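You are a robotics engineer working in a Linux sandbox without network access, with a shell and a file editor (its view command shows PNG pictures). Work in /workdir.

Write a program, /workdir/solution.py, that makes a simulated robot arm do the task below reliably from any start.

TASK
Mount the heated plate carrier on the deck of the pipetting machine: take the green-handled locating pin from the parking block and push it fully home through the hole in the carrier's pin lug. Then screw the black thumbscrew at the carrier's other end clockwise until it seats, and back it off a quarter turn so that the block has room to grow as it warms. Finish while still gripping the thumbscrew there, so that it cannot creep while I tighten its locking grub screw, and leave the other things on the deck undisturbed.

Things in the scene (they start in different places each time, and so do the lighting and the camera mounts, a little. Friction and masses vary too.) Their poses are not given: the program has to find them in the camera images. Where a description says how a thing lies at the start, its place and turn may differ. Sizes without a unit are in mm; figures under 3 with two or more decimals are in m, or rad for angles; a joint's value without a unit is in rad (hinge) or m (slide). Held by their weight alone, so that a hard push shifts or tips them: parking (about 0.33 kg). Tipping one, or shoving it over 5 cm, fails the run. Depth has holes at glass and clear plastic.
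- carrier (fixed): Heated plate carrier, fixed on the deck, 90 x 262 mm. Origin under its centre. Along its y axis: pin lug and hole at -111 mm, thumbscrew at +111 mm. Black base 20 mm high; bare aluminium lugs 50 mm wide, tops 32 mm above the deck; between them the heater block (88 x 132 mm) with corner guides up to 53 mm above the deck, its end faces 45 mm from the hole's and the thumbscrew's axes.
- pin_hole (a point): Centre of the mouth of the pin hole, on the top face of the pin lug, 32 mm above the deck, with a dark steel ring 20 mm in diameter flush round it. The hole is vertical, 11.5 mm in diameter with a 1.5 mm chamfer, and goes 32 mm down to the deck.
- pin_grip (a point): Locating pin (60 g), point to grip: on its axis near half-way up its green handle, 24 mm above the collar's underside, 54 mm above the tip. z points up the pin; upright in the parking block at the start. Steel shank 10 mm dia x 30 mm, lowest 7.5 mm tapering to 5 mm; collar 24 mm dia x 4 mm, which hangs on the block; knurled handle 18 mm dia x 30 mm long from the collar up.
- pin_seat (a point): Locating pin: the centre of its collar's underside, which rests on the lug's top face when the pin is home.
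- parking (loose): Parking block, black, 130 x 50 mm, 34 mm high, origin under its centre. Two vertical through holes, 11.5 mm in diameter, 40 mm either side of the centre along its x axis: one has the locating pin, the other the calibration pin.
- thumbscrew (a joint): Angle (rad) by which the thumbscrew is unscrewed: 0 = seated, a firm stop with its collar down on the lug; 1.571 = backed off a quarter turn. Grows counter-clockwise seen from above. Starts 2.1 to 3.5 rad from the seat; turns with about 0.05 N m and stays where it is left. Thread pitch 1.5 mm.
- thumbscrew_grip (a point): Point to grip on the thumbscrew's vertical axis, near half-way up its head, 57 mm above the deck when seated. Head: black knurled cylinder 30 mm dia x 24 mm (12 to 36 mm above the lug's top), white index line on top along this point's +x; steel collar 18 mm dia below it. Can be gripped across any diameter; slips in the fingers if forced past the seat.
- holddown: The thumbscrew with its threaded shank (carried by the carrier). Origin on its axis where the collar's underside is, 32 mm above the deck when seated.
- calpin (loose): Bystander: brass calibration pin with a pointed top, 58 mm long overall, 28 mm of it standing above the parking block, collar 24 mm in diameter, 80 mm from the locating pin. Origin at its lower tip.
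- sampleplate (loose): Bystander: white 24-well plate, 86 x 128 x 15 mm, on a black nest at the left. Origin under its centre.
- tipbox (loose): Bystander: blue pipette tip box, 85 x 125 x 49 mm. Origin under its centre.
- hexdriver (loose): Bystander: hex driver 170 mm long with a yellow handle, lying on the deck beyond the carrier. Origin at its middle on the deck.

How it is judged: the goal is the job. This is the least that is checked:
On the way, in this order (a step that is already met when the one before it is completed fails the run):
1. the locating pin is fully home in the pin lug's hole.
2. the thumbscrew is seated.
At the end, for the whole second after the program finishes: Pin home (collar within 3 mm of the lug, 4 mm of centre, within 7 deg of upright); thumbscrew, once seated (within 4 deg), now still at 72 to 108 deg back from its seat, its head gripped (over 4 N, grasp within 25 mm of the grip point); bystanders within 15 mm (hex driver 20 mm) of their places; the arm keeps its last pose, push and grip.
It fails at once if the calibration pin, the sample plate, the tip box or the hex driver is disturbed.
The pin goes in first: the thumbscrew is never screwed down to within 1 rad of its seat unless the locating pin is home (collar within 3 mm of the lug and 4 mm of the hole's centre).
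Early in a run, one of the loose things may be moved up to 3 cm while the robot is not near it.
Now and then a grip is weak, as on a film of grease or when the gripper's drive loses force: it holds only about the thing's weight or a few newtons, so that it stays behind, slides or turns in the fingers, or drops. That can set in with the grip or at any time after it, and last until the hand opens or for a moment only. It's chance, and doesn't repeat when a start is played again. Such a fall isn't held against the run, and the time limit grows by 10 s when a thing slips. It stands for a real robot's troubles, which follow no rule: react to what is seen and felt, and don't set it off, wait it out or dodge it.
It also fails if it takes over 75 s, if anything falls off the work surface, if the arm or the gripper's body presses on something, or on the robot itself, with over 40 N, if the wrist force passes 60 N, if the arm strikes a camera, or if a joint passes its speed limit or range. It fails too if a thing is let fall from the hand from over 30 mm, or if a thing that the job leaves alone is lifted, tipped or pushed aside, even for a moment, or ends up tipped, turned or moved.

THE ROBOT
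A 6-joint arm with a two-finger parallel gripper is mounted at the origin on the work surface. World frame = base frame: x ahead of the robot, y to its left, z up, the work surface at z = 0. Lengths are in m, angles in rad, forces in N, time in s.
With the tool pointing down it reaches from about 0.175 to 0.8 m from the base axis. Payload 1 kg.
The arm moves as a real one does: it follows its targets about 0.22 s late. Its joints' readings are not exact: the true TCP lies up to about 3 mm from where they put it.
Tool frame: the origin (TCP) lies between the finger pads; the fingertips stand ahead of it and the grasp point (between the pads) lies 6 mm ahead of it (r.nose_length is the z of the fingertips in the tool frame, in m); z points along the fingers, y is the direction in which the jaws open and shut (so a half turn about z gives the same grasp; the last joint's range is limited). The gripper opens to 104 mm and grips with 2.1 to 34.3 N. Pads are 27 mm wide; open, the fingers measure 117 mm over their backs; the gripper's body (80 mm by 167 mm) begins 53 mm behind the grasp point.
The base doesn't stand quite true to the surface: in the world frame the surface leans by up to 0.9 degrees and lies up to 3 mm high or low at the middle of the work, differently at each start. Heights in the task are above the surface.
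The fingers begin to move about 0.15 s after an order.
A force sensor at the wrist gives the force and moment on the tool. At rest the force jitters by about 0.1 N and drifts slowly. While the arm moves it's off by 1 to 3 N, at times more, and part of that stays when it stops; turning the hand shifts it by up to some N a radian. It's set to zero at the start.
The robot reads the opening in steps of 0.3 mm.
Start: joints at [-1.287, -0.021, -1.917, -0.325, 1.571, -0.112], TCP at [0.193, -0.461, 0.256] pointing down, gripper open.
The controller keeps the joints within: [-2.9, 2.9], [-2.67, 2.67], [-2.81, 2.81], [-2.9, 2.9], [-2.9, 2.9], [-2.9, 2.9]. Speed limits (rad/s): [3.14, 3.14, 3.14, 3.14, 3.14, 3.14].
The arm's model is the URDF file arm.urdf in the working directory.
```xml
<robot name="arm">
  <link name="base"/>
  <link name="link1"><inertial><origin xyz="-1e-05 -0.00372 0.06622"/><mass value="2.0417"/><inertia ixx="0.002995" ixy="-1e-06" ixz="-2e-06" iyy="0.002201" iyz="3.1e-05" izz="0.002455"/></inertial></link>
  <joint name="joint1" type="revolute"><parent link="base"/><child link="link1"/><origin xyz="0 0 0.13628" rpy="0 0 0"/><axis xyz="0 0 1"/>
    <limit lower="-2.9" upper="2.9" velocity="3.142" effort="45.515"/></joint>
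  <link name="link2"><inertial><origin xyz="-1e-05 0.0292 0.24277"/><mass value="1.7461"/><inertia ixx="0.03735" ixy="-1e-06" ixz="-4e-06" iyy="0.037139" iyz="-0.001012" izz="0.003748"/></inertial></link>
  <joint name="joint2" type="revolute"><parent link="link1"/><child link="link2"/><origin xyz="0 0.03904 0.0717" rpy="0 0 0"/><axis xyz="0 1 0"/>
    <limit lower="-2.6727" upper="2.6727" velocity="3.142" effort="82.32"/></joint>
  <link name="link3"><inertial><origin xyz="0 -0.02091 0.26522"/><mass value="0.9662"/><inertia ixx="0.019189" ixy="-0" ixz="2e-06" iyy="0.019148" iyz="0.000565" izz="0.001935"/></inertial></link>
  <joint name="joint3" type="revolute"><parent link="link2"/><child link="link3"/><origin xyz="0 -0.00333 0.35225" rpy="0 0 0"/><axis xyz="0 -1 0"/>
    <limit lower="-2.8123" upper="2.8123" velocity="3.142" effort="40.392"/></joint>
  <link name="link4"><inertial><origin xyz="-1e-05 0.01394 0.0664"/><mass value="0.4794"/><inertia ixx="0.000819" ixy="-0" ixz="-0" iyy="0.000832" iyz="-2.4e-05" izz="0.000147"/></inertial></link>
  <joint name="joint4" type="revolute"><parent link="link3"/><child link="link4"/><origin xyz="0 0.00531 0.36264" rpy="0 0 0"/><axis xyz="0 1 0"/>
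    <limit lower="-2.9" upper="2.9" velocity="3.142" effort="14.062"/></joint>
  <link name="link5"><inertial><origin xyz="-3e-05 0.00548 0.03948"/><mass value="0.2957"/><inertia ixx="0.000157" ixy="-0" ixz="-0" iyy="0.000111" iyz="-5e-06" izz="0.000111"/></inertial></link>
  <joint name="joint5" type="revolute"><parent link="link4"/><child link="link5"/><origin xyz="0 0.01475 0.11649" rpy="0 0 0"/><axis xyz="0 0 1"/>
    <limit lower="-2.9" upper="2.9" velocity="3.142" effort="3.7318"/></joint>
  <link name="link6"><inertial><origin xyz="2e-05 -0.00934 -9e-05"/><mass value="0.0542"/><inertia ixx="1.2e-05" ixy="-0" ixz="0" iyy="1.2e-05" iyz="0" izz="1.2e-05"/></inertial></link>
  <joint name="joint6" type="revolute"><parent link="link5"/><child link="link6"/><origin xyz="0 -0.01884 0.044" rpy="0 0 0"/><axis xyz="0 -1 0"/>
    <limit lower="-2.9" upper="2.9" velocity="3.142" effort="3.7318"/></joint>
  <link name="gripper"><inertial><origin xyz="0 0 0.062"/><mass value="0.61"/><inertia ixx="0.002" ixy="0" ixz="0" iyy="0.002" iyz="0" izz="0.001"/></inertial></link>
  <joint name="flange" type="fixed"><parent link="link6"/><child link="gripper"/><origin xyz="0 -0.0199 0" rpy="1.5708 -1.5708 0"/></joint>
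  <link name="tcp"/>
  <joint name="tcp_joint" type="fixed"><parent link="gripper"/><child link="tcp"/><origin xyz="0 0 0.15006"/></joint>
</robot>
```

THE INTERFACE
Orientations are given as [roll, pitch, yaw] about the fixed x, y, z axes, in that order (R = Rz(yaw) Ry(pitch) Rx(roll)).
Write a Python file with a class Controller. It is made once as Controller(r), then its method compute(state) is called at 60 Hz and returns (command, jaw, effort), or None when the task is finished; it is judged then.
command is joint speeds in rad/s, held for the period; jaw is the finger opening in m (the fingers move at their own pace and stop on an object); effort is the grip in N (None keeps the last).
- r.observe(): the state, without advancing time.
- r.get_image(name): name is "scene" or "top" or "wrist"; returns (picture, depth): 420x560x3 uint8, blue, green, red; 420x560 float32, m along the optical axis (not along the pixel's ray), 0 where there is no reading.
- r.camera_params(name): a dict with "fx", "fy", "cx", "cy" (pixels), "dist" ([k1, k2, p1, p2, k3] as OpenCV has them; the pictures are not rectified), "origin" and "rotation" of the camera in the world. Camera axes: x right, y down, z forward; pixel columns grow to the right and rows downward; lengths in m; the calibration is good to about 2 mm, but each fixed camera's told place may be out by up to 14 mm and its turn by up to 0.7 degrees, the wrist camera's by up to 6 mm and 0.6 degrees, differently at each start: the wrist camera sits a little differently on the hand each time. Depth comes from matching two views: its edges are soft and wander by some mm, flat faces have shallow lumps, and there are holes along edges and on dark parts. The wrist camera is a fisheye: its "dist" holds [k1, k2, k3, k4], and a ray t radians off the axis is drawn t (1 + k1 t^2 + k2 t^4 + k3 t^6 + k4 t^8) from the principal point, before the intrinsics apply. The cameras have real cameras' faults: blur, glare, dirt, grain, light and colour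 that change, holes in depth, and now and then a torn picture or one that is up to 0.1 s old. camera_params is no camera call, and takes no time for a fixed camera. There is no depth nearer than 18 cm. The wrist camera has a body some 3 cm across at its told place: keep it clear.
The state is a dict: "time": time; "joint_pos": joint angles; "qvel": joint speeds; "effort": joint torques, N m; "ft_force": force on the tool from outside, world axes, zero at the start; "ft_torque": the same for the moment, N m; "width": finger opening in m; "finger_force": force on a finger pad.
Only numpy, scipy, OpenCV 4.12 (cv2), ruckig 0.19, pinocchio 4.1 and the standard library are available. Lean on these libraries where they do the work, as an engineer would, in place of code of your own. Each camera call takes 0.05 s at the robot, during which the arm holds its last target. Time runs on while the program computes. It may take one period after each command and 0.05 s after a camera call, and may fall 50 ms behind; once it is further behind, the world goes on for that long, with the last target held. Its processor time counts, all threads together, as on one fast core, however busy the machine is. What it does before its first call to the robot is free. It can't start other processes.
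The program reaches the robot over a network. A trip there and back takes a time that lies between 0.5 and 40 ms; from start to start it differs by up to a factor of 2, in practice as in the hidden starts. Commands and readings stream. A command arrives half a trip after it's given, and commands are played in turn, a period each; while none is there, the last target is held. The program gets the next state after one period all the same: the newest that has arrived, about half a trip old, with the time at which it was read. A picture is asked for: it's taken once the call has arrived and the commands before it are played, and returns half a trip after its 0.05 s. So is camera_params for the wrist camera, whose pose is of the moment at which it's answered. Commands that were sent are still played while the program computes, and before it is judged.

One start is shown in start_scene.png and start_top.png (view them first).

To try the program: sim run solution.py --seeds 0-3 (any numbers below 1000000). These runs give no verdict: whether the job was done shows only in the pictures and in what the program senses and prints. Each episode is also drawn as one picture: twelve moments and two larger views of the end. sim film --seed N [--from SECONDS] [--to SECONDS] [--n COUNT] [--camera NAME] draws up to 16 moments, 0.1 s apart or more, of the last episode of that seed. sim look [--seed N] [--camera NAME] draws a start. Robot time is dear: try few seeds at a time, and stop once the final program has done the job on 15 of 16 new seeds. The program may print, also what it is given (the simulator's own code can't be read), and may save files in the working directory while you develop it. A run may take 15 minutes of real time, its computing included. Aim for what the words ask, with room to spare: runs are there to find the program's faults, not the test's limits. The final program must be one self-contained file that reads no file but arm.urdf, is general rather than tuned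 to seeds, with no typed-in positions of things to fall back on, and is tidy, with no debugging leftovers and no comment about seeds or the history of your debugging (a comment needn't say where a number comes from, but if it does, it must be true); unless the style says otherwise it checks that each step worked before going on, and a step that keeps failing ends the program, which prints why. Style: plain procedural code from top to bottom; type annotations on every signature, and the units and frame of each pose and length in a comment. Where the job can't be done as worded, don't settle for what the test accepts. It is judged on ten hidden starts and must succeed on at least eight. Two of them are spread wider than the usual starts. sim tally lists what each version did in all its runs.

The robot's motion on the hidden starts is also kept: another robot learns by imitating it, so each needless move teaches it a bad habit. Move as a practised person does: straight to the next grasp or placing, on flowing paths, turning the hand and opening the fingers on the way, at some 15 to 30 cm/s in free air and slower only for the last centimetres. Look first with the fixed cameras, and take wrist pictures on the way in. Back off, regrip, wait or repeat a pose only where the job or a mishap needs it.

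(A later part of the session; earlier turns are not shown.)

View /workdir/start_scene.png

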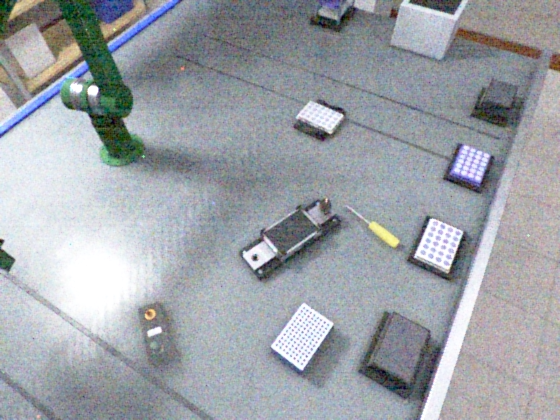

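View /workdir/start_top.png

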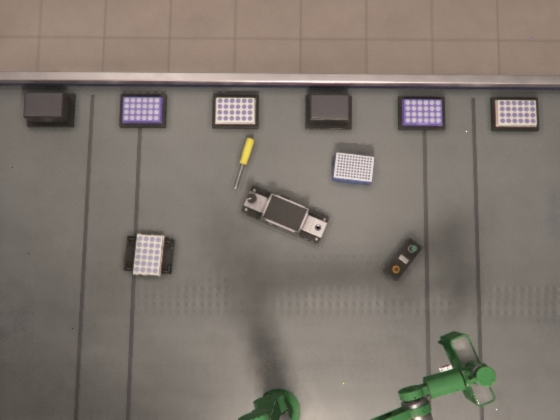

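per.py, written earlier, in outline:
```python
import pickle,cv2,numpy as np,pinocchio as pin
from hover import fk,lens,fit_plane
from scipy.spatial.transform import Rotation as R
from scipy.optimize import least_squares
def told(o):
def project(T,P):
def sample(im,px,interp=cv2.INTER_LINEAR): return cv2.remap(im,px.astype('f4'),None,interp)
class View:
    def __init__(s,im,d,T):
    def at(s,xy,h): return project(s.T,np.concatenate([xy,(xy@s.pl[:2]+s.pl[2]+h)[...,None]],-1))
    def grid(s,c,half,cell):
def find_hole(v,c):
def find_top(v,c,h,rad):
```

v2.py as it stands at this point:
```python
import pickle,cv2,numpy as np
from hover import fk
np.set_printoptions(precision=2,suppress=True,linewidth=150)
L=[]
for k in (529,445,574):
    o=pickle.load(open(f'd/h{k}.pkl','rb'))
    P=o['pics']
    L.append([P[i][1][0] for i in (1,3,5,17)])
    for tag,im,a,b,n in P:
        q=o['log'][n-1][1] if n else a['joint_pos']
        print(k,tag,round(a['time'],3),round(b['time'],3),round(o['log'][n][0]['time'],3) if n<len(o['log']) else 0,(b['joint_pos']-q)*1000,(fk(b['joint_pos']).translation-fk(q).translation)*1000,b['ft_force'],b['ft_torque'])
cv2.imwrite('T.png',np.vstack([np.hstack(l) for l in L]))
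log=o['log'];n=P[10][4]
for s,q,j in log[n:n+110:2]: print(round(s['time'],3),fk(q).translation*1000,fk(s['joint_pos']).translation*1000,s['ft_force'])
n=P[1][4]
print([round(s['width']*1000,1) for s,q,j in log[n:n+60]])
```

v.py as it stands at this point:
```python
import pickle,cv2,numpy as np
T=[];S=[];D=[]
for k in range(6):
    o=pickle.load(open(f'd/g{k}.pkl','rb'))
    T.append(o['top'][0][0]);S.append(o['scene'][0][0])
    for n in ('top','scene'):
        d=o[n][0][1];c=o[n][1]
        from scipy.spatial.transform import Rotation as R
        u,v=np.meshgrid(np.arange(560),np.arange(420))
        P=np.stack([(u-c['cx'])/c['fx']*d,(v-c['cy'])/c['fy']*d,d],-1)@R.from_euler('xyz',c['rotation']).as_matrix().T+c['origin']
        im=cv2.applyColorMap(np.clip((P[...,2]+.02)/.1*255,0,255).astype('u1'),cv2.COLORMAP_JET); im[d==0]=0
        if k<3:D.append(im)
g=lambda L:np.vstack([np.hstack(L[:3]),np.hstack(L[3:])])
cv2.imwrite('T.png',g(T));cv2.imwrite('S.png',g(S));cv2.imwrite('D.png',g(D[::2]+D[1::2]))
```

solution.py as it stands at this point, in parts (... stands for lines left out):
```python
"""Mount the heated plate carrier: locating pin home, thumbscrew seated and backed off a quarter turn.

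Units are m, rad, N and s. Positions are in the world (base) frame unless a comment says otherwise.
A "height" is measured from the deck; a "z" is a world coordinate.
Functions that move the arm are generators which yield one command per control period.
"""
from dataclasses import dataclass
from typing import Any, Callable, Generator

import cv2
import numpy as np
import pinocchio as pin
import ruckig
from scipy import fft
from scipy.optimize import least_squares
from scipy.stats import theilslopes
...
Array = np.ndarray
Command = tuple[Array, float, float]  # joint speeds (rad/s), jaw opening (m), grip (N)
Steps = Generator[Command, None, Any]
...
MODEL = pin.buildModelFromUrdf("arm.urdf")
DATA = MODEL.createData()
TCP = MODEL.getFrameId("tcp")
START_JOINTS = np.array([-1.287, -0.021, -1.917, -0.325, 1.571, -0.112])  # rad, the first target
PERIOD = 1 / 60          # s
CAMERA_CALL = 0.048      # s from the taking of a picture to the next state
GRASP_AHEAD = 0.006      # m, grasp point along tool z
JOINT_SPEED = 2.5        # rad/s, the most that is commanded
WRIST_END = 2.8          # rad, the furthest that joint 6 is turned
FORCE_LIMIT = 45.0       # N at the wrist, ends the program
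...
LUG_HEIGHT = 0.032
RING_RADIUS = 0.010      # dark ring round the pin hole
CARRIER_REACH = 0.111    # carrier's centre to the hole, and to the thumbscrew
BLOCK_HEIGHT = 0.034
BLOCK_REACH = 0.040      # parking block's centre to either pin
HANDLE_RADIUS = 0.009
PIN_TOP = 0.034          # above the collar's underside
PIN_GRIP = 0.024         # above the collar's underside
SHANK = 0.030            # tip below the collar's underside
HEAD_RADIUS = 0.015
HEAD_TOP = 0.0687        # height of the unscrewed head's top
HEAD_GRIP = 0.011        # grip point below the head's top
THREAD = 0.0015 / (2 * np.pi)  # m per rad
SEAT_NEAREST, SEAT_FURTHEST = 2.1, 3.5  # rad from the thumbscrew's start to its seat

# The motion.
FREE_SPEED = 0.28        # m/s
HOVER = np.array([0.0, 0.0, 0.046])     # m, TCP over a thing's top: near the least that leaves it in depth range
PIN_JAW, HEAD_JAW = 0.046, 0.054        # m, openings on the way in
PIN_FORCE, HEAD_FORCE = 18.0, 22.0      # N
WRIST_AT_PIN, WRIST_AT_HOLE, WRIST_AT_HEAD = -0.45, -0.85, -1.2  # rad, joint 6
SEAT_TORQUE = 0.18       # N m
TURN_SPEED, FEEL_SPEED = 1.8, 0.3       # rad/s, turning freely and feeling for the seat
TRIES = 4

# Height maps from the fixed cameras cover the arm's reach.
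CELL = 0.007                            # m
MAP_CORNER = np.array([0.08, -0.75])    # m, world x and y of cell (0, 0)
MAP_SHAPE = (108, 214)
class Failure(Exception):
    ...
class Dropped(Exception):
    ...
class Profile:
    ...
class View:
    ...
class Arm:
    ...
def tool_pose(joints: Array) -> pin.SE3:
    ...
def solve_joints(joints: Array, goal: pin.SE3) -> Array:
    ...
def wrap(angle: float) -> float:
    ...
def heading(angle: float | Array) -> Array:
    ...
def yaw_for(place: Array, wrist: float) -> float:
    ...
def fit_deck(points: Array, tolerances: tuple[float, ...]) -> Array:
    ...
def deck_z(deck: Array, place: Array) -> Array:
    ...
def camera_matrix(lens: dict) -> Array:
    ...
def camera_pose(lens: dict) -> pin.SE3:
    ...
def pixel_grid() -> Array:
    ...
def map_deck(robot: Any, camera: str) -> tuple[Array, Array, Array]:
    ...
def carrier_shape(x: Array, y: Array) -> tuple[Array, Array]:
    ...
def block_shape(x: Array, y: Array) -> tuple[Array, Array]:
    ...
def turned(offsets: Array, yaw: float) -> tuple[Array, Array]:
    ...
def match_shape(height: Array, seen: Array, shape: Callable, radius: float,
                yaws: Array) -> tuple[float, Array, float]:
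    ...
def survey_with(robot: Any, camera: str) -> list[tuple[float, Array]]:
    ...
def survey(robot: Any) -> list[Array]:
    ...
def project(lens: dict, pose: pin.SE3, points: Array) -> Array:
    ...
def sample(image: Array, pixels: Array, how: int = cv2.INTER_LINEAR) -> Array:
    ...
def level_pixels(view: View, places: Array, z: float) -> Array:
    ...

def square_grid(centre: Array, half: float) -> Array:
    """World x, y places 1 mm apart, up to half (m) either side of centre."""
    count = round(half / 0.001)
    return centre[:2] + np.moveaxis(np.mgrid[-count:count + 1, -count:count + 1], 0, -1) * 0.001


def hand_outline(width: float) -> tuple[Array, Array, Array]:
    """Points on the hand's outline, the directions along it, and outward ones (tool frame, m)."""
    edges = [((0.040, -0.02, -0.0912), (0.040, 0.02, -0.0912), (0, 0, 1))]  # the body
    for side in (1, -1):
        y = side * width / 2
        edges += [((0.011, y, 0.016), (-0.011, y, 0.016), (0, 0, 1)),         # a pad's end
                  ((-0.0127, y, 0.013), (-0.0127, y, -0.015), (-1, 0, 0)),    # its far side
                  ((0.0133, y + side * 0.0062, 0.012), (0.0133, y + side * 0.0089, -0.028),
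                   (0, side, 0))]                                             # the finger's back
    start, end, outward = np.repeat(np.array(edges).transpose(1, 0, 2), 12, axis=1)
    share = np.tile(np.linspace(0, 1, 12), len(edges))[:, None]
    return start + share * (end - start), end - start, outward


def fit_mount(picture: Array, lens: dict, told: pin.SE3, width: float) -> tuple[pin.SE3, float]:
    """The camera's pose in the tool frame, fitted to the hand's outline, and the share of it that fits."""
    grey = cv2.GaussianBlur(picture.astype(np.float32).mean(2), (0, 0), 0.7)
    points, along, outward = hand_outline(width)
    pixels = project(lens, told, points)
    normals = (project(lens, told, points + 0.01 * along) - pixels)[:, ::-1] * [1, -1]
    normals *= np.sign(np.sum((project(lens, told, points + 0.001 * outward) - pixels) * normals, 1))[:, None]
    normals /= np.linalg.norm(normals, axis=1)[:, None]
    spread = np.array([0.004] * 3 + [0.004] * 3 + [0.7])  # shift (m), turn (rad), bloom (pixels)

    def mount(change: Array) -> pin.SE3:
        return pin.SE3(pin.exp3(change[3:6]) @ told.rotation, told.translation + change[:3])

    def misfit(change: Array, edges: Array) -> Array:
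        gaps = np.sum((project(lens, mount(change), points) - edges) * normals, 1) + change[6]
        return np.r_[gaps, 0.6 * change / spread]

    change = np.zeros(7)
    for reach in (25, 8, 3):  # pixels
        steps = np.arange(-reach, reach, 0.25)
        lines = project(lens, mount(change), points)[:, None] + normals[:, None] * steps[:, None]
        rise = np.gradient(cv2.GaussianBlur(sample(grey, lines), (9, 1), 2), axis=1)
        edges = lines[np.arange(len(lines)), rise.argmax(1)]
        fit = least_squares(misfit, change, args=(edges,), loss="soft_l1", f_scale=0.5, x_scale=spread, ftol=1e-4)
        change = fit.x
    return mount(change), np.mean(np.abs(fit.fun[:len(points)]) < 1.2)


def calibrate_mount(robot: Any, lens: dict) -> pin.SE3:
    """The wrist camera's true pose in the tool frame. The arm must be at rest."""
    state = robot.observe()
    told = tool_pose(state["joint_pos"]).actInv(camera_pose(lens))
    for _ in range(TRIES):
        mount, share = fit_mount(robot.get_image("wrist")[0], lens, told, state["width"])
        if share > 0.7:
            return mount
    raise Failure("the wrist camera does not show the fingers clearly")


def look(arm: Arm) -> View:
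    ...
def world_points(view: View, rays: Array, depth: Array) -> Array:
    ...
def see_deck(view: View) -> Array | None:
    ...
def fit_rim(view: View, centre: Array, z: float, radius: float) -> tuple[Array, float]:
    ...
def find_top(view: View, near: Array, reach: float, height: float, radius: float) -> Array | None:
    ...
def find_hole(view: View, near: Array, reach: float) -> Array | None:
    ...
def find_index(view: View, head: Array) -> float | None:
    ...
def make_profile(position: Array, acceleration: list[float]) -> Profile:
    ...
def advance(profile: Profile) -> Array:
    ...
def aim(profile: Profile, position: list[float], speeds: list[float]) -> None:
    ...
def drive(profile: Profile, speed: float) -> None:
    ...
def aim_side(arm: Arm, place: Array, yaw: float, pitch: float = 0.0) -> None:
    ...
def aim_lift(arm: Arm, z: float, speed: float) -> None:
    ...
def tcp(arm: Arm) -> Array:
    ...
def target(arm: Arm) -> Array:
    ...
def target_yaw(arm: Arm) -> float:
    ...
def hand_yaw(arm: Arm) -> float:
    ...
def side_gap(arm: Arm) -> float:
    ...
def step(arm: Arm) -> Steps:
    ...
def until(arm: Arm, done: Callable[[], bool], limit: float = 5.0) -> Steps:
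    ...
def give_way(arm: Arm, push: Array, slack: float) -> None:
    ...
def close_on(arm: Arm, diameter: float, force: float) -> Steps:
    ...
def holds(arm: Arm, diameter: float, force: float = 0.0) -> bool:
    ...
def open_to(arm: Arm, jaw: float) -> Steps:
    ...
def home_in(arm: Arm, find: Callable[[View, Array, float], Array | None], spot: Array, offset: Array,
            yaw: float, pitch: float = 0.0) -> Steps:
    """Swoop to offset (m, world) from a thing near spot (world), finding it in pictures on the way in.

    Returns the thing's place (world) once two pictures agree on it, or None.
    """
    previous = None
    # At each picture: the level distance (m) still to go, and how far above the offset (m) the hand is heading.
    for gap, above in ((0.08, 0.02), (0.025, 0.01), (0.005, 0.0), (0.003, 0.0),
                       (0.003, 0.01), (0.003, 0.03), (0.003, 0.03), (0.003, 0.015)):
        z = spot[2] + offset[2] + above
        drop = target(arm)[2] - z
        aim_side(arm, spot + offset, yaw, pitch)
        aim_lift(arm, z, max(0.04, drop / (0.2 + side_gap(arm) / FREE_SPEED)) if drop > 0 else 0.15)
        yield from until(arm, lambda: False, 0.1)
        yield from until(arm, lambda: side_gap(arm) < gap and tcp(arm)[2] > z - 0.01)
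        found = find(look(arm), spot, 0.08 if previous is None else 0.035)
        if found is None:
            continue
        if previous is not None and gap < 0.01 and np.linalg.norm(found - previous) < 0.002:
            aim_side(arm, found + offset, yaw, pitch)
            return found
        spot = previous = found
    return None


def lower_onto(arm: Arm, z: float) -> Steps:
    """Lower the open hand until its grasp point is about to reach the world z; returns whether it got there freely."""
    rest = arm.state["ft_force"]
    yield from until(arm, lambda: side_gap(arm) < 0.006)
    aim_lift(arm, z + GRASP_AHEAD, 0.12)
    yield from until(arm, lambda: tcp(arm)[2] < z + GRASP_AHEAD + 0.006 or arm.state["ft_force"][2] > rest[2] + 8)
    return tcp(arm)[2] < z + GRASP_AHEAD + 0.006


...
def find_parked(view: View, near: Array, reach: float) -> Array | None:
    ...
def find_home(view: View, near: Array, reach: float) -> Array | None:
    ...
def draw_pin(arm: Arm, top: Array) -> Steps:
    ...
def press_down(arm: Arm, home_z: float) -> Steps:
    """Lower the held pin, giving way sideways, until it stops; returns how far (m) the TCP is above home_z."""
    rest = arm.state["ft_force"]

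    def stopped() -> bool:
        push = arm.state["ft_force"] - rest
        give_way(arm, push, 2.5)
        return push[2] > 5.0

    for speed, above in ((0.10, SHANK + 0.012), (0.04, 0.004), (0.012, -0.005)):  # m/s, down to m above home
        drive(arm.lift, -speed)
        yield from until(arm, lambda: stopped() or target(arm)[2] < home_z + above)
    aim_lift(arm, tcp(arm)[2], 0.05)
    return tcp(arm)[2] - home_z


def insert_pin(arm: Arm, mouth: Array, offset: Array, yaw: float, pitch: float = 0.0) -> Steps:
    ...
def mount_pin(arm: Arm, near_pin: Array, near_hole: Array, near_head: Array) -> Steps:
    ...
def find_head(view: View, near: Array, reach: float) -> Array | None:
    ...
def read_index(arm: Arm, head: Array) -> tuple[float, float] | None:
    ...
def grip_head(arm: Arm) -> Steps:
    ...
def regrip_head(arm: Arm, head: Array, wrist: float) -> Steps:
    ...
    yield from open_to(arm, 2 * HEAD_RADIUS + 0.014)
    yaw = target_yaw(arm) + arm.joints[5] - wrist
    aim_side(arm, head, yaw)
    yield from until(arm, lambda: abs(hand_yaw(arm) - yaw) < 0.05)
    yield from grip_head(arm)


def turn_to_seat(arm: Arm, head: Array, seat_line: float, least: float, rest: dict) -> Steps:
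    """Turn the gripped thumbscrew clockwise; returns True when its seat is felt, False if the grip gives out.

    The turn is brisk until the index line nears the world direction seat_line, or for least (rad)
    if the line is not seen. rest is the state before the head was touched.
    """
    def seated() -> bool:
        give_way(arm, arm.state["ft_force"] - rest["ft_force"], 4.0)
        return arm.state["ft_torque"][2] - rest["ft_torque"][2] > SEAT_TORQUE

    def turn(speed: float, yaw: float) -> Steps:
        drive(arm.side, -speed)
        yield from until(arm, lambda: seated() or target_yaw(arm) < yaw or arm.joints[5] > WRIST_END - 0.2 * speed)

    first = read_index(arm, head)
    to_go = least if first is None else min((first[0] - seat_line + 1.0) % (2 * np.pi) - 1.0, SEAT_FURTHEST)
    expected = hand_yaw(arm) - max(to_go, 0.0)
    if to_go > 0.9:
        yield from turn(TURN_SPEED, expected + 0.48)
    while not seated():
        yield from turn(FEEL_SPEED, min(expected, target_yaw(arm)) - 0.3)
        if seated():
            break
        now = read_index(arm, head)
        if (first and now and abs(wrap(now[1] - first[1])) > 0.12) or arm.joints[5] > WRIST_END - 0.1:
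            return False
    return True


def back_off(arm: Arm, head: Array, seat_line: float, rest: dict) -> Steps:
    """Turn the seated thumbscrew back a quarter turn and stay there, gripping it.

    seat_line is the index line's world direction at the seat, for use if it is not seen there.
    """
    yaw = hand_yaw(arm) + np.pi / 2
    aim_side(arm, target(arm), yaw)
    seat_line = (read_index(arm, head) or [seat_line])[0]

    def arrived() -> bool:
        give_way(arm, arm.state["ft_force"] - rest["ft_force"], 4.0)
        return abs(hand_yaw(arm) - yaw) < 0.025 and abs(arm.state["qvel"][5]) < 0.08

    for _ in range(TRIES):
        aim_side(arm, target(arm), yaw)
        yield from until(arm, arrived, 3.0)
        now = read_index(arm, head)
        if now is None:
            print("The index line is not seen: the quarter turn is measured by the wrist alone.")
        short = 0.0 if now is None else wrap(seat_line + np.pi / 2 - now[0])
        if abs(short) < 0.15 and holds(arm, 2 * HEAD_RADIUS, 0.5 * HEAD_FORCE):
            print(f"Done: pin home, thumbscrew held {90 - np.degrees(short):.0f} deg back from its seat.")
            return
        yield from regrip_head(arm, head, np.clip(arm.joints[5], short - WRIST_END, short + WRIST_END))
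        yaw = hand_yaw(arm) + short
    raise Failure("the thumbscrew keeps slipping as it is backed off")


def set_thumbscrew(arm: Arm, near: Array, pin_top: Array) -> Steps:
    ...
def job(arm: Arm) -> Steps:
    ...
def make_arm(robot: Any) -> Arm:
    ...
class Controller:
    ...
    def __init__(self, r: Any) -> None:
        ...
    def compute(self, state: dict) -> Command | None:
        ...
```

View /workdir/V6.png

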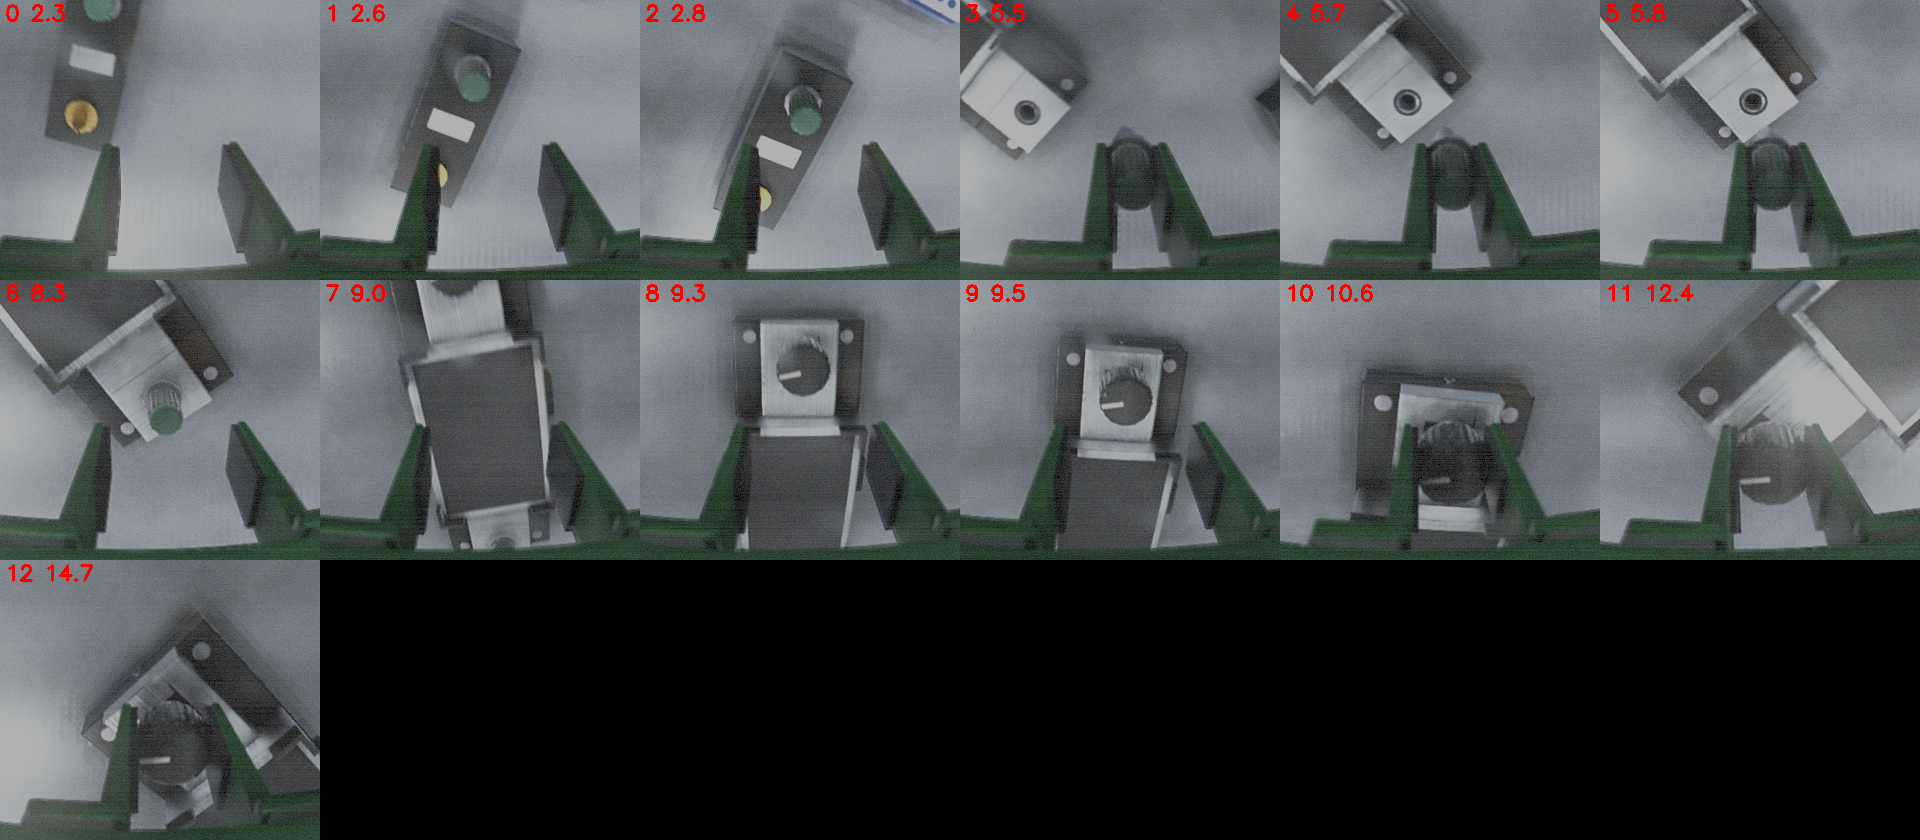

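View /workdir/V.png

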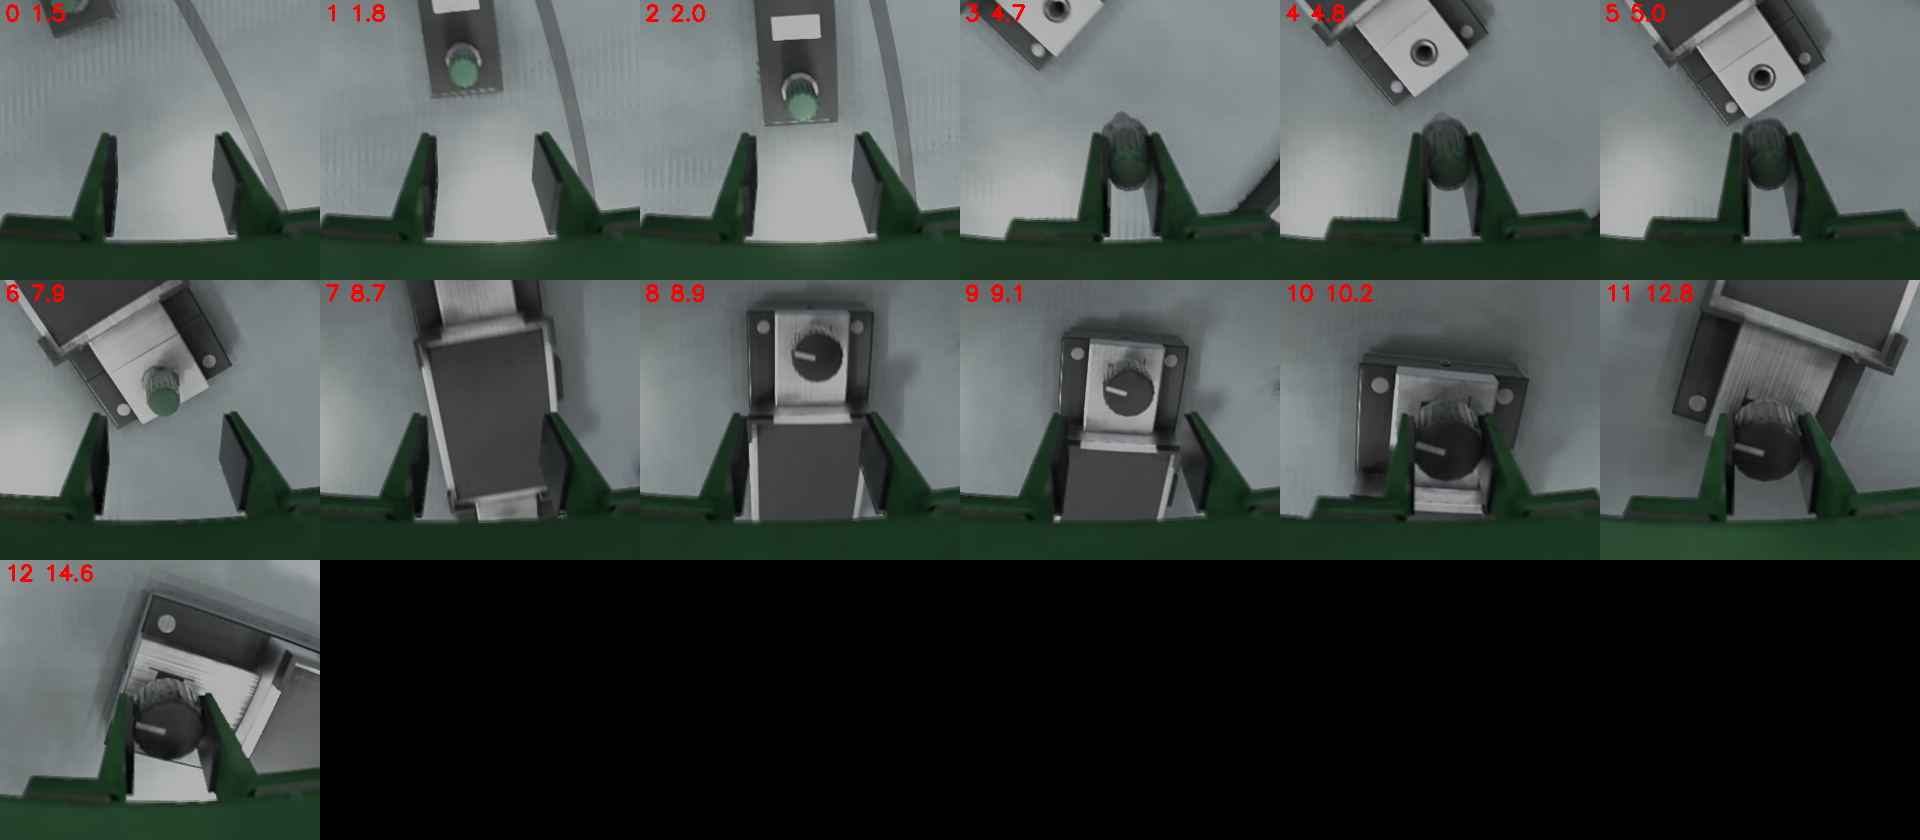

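```bash
cd /workdir; cat > ed.py <<'E'
s=open('solution.py').read()
def rep(a,b):
    global s
    assert s.count(a)==1,a
    s=s.replace(a,b)
def between(a,b,new):
    global s
    i=s.index(a);j=s.index(b,i);s=s[:i]+new+s[j:]
def save():
    open('solution.py','w').write(s);open('dev.py','w').write(s+open('devtail.py').read())
E
python - <<'E'
from ed import *
rep("edges = [((0.040, -0.02, -0.0912), (0.040, 0.02, -0.0912), (0, 0, 1))]  # the body","edges = []")
rep('''def hand_outline(width: float) -> tuple[Array, Array, Array]:
    """Points on the hand's outline''','''def finger_outline(width: float) -> tuple[Array, Array, Array]:
    """Points on the fingers' outline''')
rep("= hand_outline(","= finger_outline(")
between("    spread = np.array(","def calibrate_mount",'''    units = np.array([0.001, 0.001, 0.001, 0.005, 0.5])  # shift (m), turn about the optical axis, bloom (pixels)

    def mount(change: Array) -> pin.SE3:
        return pin.SE3(told.rotation @ pin.rpy.rpyToMatrix(0.0, 0.0, change[3]), told.translation + change[:3])

    def misfit(change: Array, edges: Array) -> Array:
        gaps = np.sum((project(lens, mount(change), points) - edges) * normals, 1) + change[4]
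        return np.r_[gaps, 0.1 * change / units]

    # Slide the outline over the picture's gradient first, then fit it edge by edge.
    slope = np.dstack([cv2.Sobel(cv2.GaussianBlur(grey, (0, 0), 2), -1, *order) for order in ((1, 0), (0, 1))])
    slope /= np.linalg.norm(slope, axis=2, keepdims=True) + 4
    slides = np.mgrid[-24:25, -24:25].reshape(2, -1).T
    start = pixels + slides[np.sum(sample(slope, pixels + slides[:, None]) * normals, (1, 2)).argmax()]
    change = np.zeros(5)
    for reach in (7, 4, 3):  # pixels
        lines = start[:, None] + normals[:, None] * np.arange(-reach, reach, 0.25)[:, None]
        rise = np.gradient(cv2.GaussianBlur(sample(grey, lines), (9, 1), 2), axis=1)
        edges = lines[np.arange(len(lines)), rise.argmax(1)]
        fit = least_squares(misfit, change, args=(edges,), loss="soft_l1", f_scale=0.5, x_scale=units, ftol=1e-4)
        change = fit.x
        start = project(lens, mount(change), points)
    return mount(change), np.mean(np.abs(fit.fun[:len(points)]) < 1.2)


''')
rep("fitted to the hand's outline, and the share of it that fits.","fitted to the fingers' outline, and the share that fits.")
rep("from dataclasses","from collections import deque\nfrom dataclasses")
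rep("SEAT_TORQUE = 0.18       # N m","SEAT_TORQUE = 0.2        # N m, a rise within SEAT_WINDOW: the reading itself drifts as the hand turns\nSEAT_WINDOW = 20         # control periods")
rep('''    def seated() -> bool:
        give_way(arm, arm.state["ft_force"] - rest["ft_force"], 4.0)
        return arm.state["ft_torque"][2] - rest["ft_torque"][2] > SEAT_TORQUE

    def turn(speed: float, yaw: float) -> Steps:
        drive(arm.side, -speed)
        yield from until(arm, lambda: seated() or target_yaw(arm) < yaw or arm.joints[5] > WRIST_END - 0.2 * speed)
''','''    torques = deque([arm.state["ft_torque"][2]], SEAT_WINDOW)

    def seated() -> bool:
        return arm.state["ft_torque"][2] - torques[0] > SEAT_TORQUE

    def turn(speed: float, yaw: float) -> Steps:
        drive(arm.side, -speed)
        while not seated() and target_yaw(arm) > yaw and arm.joints[5] < WRIST_END - 0.2 * speed:
            torques.append(arm.state["ft_torque"][2])
            give_way(arm, arm.state["ft_force"] - rest, 4.0)
            yield from step(arm)
''')
rep("arm.joints[5] > WRIST_END - 0.1:","arm.joints[5] > WRIST_END - 0.2:")
rep("least: float, rest: dict","least: float, rest: Array");rep("seat_line: float, rest: dict","seat_line: float, rest: Array")
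rep("rest is the state before the head was touched.","rest is the wrist force (N, world) before the head was touched.")
rep('rest["ft_force"], 4.0','rest, 4.0');rep("    rest = arm.state\n",'    rest = arm.state["ft_force"]\n')
rep("((0.08, 0.02), (0.025, 0.01),","((0.11, 0.02), (0.03, 0.01),")
save()
E
cat > t2.py <<'E'
from per import *
import solution as S
cams=pickle.load(open('cams.pkl','rb'))
for (k,x),dz in zip(cams.items(),(.0006,.001,-.0009)):
    o=pickle.load(open(f'd/h{k}.pkl','rb'));C=told(o);G=pin.SE3(pin.exp3(x[3:])@C.rotation,C.translation+x[:3]+[0,0,dz])
    for j in(0,1,2,4,7):
        t=o['pics'][j];m,sh=S.fit_mount(t[1][0],o['cw'],C,t[3]['width']);q=np.array([0,0,.055]);print(k,j,(m.translation-C.translation)*1000,round(sh,2),'err',((m*G.inverse()).act(q)-q)*1000)
for k in range(6):
    g=pickle.load(open(f'd/g{k}.pkl','rb'));m,sh=S.fit_mount(g['wrist'][0][0],o['cw'],C,g['s']['width']);print(k,(m.translation-C.translation)*1000,round(sh,2))
E
python t2.py
```

```text
529 0 [ 4.07 -1.68  1.31] 0.99 err [ 0.29 -0.1   0.47]
529 1 [ 4.28 -1.61  1.33] 0.97 err [ 0.47 -0.1   0.48]
529 2 [ 3.42 -2.47  5.63] 0.83 err [-0.24 -0.64  4.83]
529 4 [ 4.1  -2.02  1.41] 1.0 err [ 0.33 -0.42  0.57]
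529 7 [ 4.   -1.93  1.55] 0.94 err [ 0.22 -0.34  0.71]
445 0 [3.1  3.67 0.8 ] 1.0 err [-0.43  0.03 -0.57]
445 1 [3.1  3.7  0.65] 1.0 err [-0.43  0.06 -0.73]
445 2 [2.84 3.77 1.23] 1.0 err [-0.71  0.06 -0.16]
445 4 [3.08 3.79 1.03] 0.97 err [-0.48  0.07 -0.36]
445 7 [2.34 5.19 4.54] 0.72 err [-1.35  0.99  3.11]
574 0 [ 5.14 -1.8  -0.79] 1.0 err [-0.41  0.09 -0.07]
574 1 [ 5.8  -1.4  -0.68] 0.97 err [0.14 0.24 0.01]
574 2 [ 3.49 -3.58 11.54] 0.9 err [-1.65 -0.87 12.4 ]
574 4 [ 5.09 -1.75 -0.84] 0.93 err [-0.48  0.1  -0.12]
574 7 [ 5.36 -1.72 -1.07] 0.99 err [-0.21  0.11 -0.35]
0 [ 0.34 -0.45  2.26] 1.0
1 [ 5.15 -1.8  -0.8 ] 1.0
2 [3.1  3.68 0.81] 1.0
3 [ 4.07 -1.65  1.36] 0.99
4 [-0.15 -0.41 -4.94] 1.0
5 [-3.4  -2.15 -3.17] 1.0
```

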